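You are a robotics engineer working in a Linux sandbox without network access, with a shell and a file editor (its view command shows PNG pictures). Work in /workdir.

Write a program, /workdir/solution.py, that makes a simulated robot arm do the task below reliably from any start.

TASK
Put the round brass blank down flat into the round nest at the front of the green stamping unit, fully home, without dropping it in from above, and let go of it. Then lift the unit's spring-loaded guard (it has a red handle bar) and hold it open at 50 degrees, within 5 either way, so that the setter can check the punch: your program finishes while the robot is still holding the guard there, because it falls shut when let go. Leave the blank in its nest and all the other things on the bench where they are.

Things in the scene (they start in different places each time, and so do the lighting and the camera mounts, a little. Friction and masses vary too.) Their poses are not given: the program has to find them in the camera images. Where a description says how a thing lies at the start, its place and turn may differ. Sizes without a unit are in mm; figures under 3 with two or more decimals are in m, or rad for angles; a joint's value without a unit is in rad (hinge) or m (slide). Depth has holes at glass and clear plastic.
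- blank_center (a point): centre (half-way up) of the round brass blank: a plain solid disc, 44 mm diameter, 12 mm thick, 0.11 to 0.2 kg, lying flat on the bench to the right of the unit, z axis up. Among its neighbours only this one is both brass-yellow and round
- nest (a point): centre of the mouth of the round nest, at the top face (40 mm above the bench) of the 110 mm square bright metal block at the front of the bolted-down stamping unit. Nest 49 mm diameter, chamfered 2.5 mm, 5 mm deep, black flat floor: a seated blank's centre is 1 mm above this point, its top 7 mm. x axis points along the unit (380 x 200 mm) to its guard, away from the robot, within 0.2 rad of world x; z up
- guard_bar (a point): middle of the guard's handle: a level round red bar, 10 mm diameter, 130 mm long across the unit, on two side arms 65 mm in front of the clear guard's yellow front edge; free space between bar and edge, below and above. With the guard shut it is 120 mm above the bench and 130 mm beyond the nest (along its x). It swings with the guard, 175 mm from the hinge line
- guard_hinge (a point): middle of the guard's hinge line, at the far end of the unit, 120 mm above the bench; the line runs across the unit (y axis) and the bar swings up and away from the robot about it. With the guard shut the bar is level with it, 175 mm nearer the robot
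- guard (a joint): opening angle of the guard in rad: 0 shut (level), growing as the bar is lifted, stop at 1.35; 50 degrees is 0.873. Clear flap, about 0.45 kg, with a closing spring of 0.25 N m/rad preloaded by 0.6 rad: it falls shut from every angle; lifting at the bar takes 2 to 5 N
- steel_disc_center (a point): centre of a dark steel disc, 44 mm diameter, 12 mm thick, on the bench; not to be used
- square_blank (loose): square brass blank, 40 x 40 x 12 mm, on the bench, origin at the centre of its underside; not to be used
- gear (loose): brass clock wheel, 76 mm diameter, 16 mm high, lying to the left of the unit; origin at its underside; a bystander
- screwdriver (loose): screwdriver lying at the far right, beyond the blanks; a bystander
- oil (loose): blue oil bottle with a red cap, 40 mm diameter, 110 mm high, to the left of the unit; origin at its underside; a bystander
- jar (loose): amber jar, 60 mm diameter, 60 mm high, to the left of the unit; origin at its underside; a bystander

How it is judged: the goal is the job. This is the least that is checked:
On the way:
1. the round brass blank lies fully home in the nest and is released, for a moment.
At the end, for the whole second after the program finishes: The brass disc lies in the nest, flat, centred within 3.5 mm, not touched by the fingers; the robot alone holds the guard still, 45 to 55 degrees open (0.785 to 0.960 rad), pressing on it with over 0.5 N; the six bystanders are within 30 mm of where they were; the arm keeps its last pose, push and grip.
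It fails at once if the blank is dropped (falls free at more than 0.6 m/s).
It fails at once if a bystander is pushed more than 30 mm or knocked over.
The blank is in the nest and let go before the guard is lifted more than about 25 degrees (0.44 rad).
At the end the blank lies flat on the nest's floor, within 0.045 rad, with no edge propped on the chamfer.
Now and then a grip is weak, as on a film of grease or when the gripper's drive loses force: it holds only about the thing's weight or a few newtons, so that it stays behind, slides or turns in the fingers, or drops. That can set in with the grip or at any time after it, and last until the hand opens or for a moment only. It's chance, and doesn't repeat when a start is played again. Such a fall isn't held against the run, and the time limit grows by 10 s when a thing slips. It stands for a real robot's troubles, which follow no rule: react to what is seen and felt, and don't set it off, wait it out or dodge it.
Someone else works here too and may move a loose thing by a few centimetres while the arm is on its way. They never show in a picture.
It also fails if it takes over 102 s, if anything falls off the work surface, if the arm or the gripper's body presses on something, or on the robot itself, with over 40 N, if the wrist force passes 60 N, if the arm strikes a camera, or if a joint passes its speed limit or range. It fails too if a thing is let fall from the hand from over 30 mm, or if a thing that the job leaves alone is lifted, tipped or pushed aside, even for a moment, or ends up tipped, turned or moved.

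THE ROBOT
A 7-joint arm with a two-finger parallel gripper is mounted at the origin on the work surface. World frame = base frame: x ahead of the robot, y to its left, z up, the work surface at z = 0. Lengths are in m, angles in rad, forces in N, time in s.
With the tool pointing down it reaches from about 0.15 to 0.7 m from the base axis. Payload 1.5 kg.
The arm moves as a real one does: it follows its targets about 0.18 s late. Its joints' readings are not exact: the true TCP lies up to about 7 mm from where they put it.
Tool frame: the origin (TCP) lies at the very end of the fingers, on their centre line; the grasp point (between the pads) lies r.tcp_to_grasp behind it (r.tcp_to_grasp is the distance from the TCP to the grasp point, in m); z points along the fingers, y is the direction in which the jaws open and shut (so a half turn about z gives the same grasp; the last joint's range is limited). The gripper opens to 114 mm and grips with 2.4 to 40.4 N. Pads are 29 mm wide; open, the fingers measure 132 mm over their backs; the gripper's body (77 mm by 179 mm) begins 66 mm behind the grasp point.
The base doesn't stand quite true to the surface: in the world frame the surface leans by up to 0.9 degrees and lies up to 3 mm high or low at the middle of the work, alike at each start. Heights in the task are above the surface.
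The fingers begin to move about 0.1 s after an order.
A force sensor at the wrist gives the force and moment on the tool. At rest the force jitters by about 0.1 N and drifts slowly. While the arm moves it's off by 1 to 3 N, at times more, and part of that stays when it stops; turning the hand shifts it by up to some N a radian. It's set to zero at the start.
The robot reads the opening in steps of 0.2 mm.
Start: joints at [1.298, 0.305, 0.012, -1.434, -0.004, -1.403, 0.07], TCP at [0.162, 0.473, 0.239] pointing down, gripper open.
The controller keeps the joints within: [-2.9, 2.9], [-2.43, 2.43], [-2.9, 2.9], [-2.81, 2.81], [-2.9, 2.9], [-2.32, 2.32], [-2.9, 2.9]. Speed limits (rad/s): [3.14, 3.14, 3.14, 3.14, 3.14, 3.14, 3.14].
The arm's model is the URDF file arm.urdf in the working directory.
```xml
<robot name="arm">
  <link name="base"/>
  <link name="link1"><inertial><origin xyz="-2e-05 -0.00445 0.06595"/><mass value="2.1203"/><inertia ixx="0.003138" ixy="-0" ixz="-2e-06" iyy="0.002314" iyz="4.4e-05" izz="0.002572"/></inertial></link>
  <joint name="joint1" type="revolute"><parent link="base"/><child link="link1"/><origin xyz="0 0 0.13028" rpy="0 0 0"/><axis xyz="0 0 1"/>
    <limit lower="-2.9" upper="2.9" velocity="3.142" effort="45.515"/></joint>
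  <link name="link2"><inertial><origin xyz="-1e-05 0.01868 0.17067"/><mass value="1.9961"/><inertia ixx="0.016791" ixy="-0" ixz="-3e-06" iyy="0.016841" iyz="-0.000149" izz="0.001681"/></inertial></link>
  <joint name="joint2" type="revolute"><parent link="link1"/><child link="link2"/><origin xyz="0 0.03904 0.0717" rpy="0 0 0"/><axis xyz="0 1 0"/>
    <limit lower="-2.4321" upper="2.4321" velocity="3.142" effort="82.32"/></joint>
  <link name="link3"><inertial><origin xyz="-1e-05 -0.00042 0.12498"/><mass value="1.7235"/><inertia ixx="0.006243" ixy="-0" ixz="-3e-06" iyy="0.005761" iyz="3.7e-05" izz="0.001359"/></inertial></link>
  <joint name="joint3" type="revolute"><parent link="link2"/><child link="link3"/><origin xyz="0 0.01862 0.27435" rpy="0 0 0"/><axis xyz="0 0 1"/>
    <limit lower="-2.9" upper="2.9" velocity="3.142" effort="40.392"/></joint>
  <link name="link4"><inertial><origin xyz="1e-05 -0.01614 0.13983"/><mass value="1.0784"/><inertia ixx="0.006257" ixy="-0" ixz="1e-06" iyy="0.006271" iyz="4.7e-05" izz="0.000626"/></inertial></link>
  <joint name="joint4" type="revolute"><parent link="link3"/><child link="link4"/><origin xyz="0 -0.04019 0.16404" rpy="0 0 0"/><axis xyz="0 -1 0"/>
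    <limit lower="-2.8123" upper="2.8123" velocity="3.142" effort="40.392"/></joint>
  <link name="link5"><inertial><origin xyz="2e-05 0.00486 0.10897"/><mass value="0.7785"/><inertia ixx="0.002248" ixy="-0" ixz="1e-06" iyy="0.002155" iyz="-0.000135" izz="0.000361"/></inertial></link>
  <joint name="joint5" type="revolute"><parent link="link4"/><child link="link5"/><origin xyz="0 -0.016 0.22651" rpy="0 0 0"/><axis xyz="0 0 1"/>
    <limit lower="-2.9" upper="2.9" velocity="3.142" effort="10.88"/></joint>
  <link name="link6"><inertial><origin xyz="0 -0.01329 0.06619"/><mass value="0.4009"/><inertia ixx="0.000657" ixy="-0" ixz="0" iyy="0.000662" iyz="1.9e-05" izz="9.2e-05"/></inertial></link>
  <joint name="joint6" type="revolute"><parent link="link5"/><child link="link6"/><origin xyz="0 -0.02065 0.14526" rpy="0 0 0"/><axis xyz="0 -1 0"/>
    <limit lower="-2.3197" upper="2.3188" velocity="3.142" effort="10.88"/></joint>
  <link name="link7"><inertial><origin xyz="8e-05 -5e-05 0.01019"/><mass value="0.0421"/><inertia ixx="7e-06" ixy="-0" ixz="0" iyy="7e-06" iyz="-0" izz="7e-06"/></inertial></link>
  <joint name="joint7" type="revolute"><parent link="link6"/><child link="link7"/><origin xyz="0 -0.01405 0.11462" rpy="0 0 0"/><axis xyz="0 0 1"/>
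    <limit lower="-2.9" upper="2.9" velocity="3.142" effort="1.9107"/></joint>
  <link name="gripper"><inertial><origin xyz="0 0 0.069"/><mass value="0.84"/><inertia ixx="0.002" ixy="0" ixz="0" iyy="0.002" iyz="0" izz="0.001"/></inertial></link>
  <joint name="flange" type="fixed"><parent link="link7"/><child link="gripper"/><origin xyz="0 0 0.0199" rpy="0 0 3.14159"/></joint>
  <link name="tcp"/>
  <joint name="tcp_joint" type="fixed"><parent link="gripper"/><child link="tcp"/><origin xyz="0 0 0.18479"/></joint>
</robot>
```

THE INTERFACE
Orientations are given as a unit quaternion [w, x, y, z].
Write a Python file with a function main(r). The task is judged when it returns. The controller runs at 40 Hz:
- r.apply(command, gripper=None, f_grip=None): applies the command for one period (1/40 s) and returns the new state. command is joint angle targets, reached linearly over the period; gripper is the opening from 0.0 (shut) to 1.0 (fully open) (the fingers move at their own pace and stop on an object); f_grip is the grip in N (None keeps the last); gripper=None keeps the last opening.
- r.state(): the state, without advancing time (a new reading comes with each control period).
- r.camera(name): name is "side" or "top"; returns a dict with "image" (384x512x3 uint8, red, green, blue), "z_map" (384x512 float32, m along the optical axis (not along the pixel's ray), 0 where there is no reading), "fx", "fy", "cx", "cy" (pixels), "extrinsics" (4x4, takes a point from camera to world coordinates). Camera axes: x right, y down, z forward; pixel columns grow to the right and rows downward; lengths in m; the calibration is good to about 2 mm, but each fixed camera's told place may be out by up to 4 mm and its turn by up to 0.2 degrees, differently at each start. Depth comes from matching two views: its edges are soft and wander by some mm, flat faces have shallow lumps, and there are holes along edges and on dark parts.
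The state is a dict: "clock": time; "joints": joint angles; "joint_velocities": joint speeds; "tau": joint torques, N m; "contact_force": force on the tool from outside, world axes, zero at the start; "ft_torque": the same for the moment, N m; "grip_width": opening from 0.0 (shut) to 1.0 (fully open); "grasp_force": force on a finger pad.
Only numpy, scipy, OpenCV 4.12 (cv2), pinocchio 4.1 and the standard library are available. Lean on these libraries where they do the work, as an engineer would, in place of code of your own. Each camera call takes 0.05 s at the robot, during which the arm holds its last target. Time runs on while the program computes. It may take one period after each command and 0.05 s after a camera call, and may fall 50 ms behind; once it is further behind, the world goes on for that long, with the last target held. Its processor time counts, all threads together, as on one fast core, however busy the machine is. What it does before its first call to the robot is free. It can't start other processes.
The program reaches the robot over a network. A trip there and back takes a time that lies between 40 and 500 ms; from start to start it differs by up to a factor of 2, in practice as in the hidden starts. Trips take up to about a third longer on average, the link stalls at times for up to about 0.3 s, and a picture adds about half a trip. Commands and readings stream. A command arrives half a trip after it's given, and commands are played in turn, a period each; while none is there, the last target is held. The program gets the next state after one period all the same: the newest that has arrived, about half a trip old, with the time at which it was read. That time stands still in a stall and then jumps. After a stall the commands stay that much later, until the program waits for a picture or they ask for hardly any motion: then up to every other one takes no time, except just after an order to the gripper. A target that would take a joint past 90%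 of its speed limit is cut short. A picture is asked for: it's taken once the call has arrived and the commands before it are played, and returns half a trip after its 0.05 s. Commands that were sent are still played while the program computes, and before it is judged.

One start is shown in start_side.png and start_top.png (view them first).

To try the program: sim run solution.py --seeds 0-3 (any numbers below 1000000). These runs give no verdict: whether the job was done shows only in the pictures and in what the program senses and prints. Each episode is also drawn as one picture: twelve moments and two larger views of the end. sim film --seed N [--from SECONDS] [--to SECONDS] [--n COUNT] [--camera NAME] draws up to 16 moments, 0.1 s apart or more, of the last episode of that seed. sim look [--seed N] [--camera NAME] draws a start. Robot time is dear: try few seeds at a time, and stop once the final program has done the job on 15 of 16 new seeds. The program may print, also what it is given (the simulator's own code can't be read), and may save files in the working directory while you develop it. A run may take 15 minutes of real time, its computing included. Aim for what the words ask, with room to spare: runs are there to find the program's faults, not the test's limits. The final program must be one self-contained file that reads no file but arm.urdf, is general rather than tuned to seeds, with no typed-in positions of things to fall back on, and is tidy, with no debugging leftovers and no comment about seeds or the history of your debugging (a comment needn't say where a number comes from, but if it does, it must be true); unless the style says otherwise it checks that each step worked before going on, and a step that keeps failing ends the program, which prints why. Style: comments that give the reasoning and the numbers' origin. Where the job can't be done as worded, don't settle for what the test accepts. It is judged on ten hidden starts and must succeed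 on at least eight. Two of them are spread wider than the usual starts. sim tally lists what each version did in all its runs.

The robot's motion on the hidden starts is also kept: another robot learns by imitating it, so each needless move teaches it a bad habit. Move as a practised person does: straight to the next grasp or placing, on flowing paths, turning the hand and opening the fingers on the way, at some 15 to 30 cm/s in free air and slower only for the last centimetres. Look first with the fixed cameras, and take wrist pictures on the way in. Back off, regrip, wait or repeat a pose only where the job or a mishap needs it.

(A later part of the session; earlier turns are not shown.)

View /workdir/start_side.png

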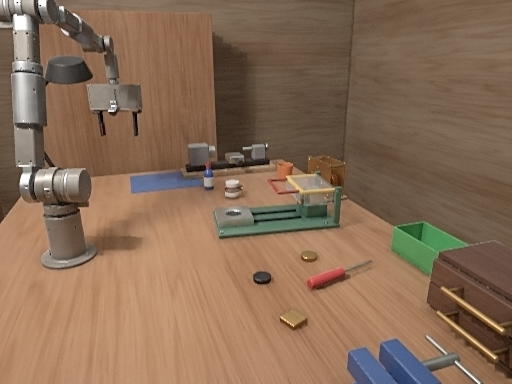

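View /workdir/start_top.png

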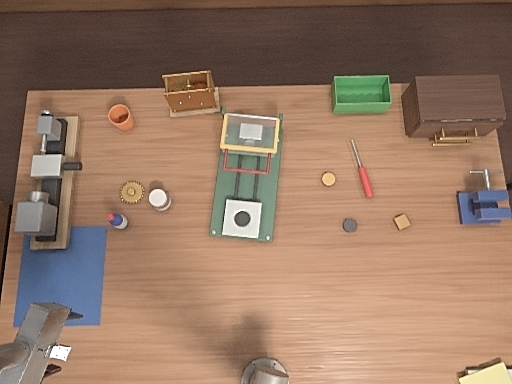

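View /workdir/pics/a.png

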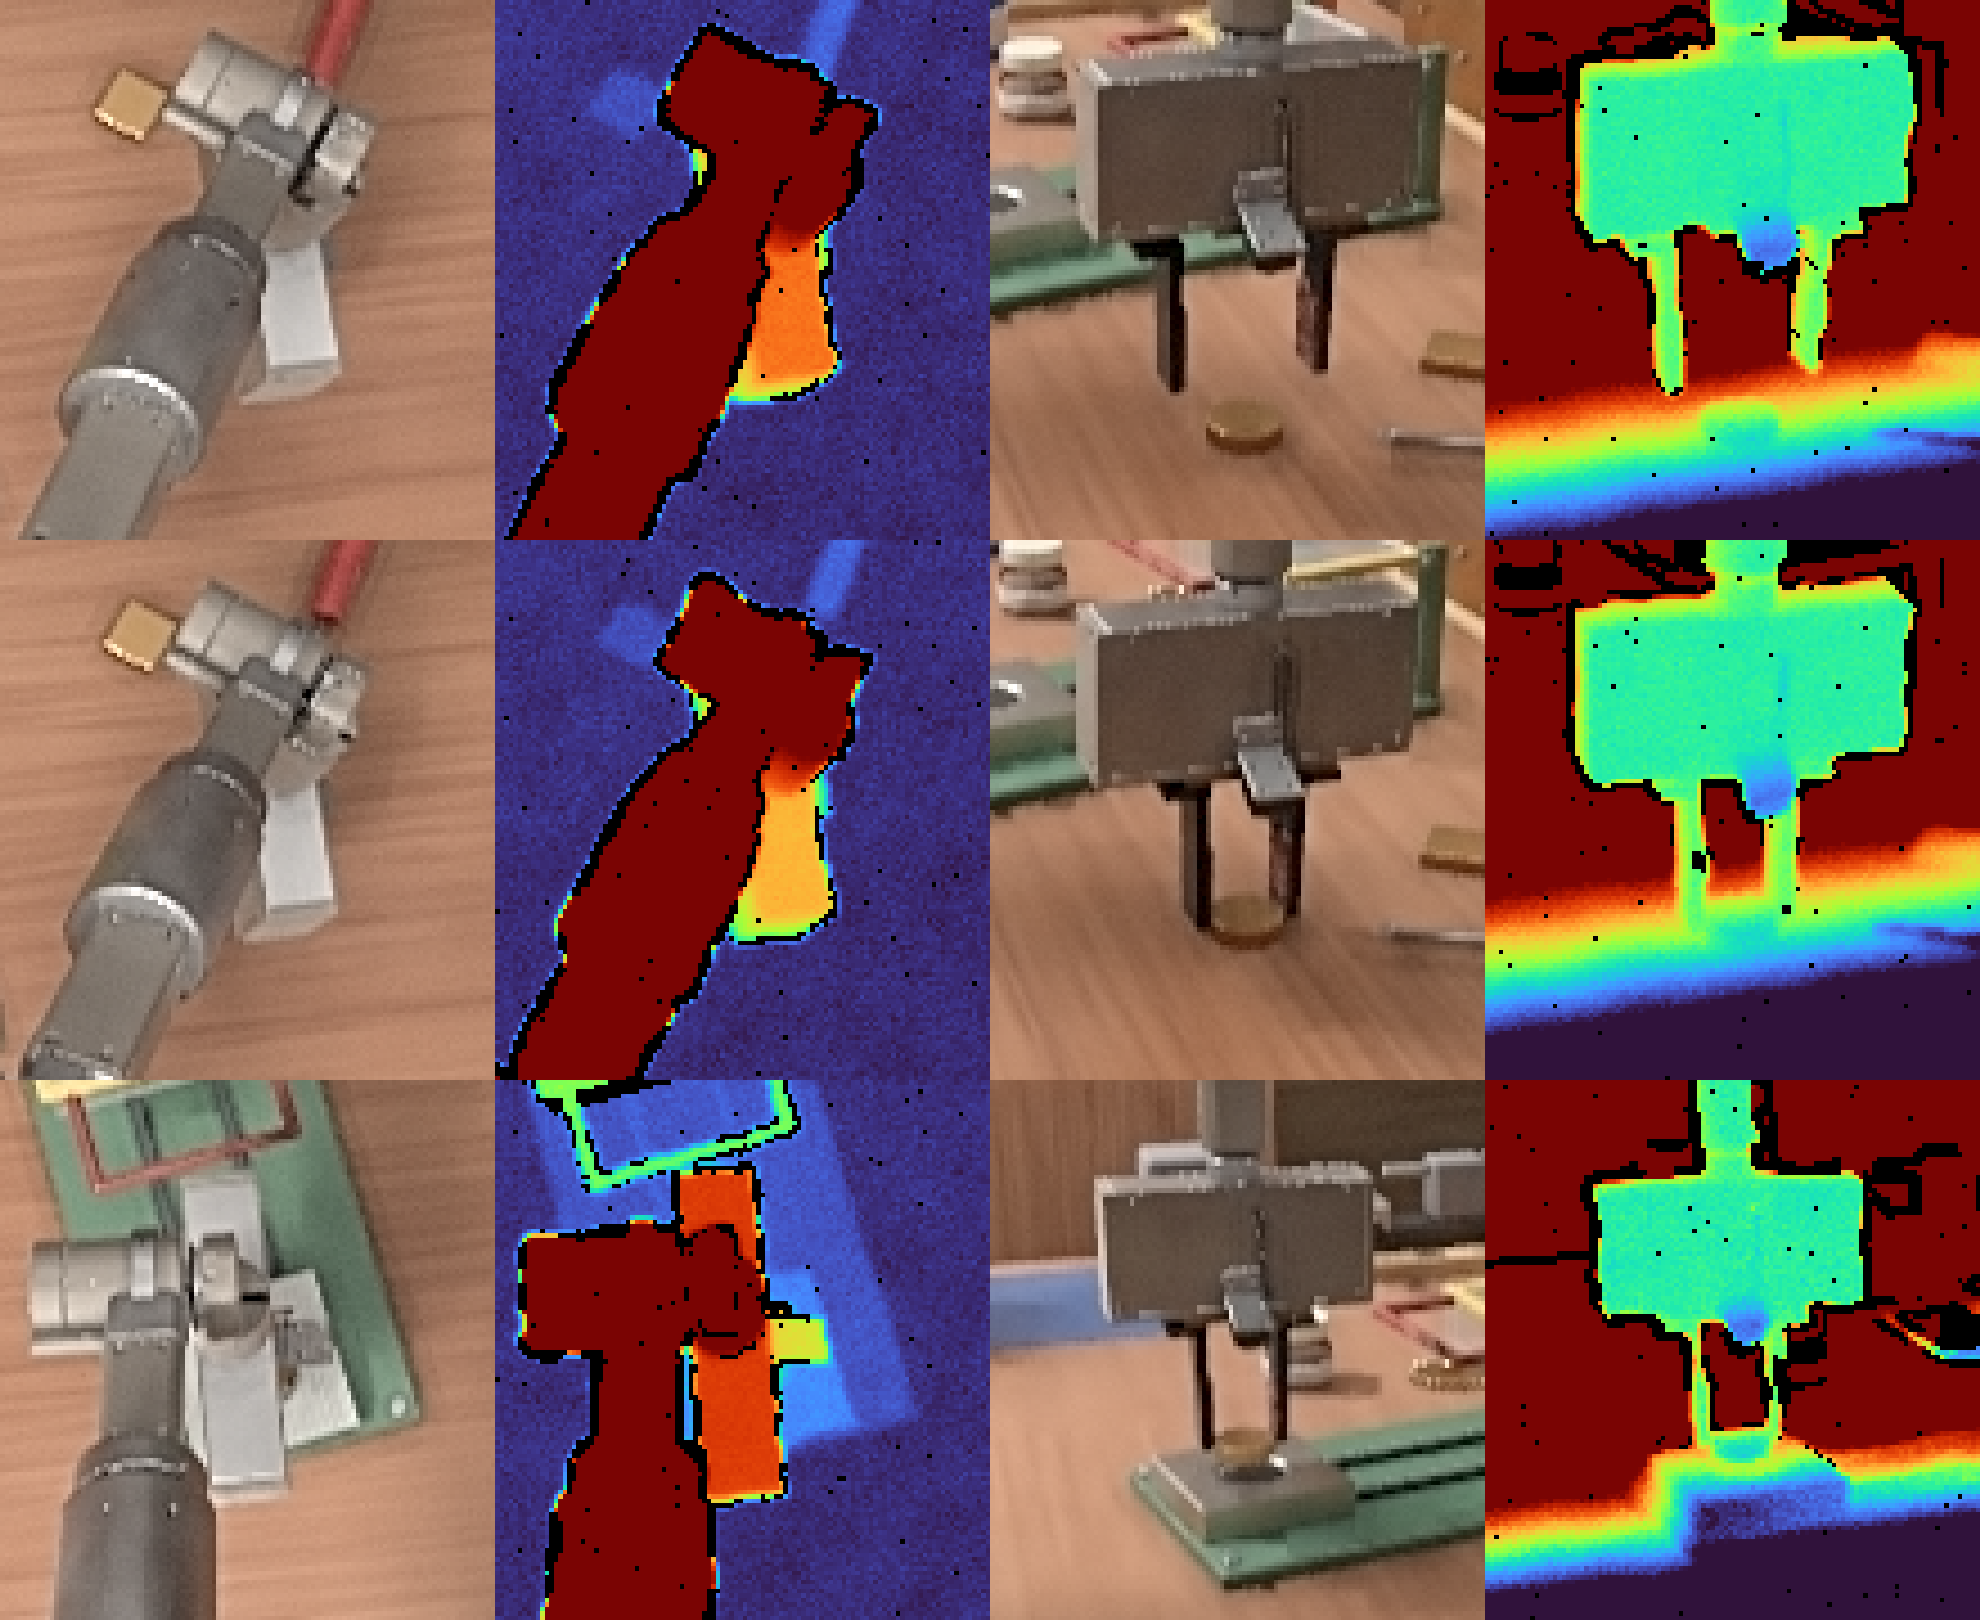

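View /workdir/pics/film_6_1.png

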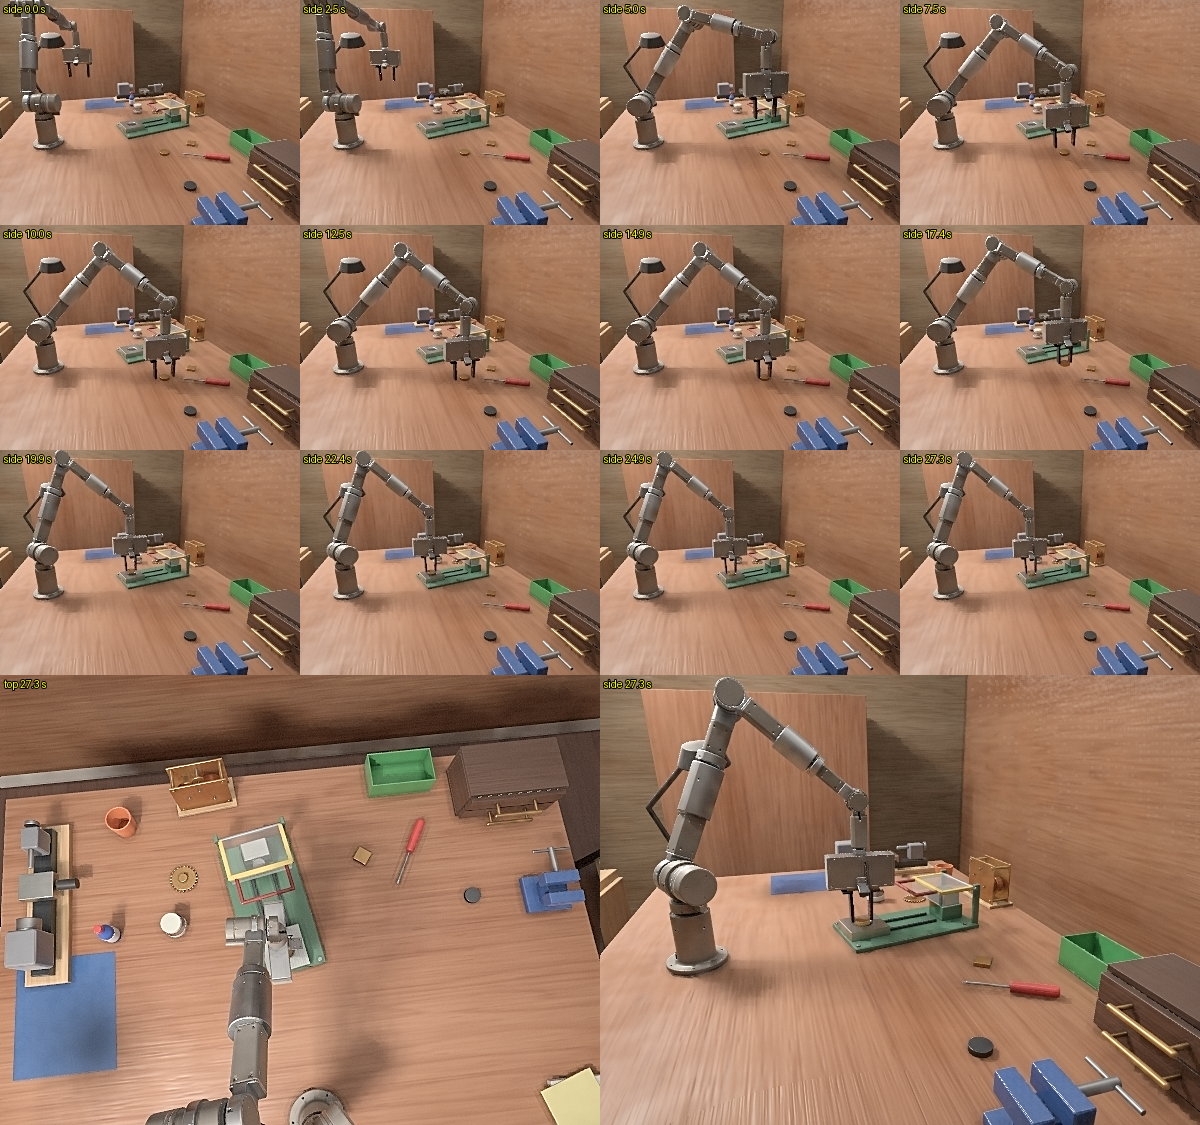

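```bash
cd /workdir; mkdir -p data/s; cat > dev/grab.py <<'E'
import numpy as np, pickle, os
def main(r):
    d={n:[r.camera(n)] for n in ['top','side']}
    k='%05d'%int(abs(d['top'][0]['extrinsics'][0,3])*1e7%1e5)
    pickle.dump(d,open('/workdir/data/g_%s.pkl'%k,'wb'));print(k)
E
sim run dev/grab.py --seeds 4-19 | grep -v peaks | tr '\n' ' '
cat > dev/v3.py <<'E'
import numpy as np,pickle,cv2,sys,glob
sys.path.insert(0,'dev');from exp1 import *
log,pics=pickle.load(open('data/exp1.pkl','rb'))
# hand-frame rectification
out=[]
for n in['hover','grip','nest']:
    c=pics[n]['side'];p,R=fk(pics[n]['s']['joints']);P=cloud(c)-p;ok=c['z_map']>0
    m=ok&(abs(P[...,0])>.03)&(abs(P[...,0])<.07)&(P[...,2]>.095)&(P[...,2]<.15)&(abs(P[...,1])<.05)
    Q=P[m];w=np.linalg.lstsq(np.c_[Q[:,0],Q[:,2]-.12,np.ones(len(Q))],Q[:,1],rcond=None)[0];print(n,w,np.std(Q[:,1]),R[:,0],R[:,1],pics[n]['s']['grip_width']*114)
    for yy in(w[2],):
        X,Z=np.meshgrid(np.arange(-.11,.11,.00033333),np.arange(.19,-.03,-.00033333))
        W=np.stack([X,0*X+yy,Z],-1)+p;T=np.linalg.inv(c['extrinsics']);C=W@T[:3,:3].T+T[:3,3]
        im=cv2.remap(c['image'],(C[...,0]/C[...,2]*c['fx']+c['cx']).astype('f4'),(C[...,1]/C[...,2]*c['fy']+c['cy']).astype('f4'),cv2.INTER_CUBIC)[...,::-1]
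        im=(255*(im/255.)**.6).astype('u1').copy()
        for k in range(0,660,30):
            im[k,::6]=(0,255,0) if k!=570 else (0,0,255);im[::6,k]=(0,255,0) if k!=330 else(0,0,255)
        out.append(im)
cv2.imwrite('pics/a.png',np.hstack(out))
ims=[]
for f in sorted(glob.glob('data/g*.pkl')):
    d=pickle.load(open(f,'rb'));ims.append(np.hstack([d['top'][0]['image'][90:280,180:440],d['side'][0]['image'][160:350,180:420]])[...,::-1])
cv2.imwrite('pics/b.png',np.vstack([np.hstack(ims[i:i+4]) for i in range(0,20,4)]))
E
python3 dev/v3.py
```

View /workdir/pics/a.png

View /workdir/pics/b.png

```text
seed 4: ran (2.16 s)   printed:     83782 seed 5: ran (2.4 s)   printed:     48532 seed 6: ran (1.96 s)   printed:     77766 seed 7: ran (2.01 s)   printed:     75746 seed 8: ran (2.26 s)   printed:     10234 seed 9: ran (2.19 s)   printed:     45904 seed 10: ran (2.23 s)   printed:     72852 seed 11: ran (2.07 s)   printed:     34455 seed 12: ran (2.12 s)   printed:     05530 seed 13: ran (2.02 s)   printed:     51509 seed 14: ran (2.39 s)   printed:     06823 seed 15: ran (2.09 s)   printed:     96421 seed 16: ran (2.23 s)   printed:     95962 seed 17: ran (1.95 s)   printed:     64455 seed 18: ran (2.12 s)   printed:     14074 seed 19: ran (2.07 s)   printed:     17109 16 run hover [-0.0025 -0.0168 -0.0182] 0.001610746186653686 [0.0001 1.     0.    ] [ 1.     -0.0001  0.    ] 73.98823529411764
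grip [ 0.0009 -0.0079 -0.0185] 0.0014760285516182358 [-0.      1.      0.0002] [ 1.      0.     -0.0002] 42.917647058823526
nest [ 0.0015 -0.037  -0.0192] 0.002297068212933616 [-0.0001  1.     -0.0001] [ 1.      0.0001 -0.0001] 42.917647058823526
```

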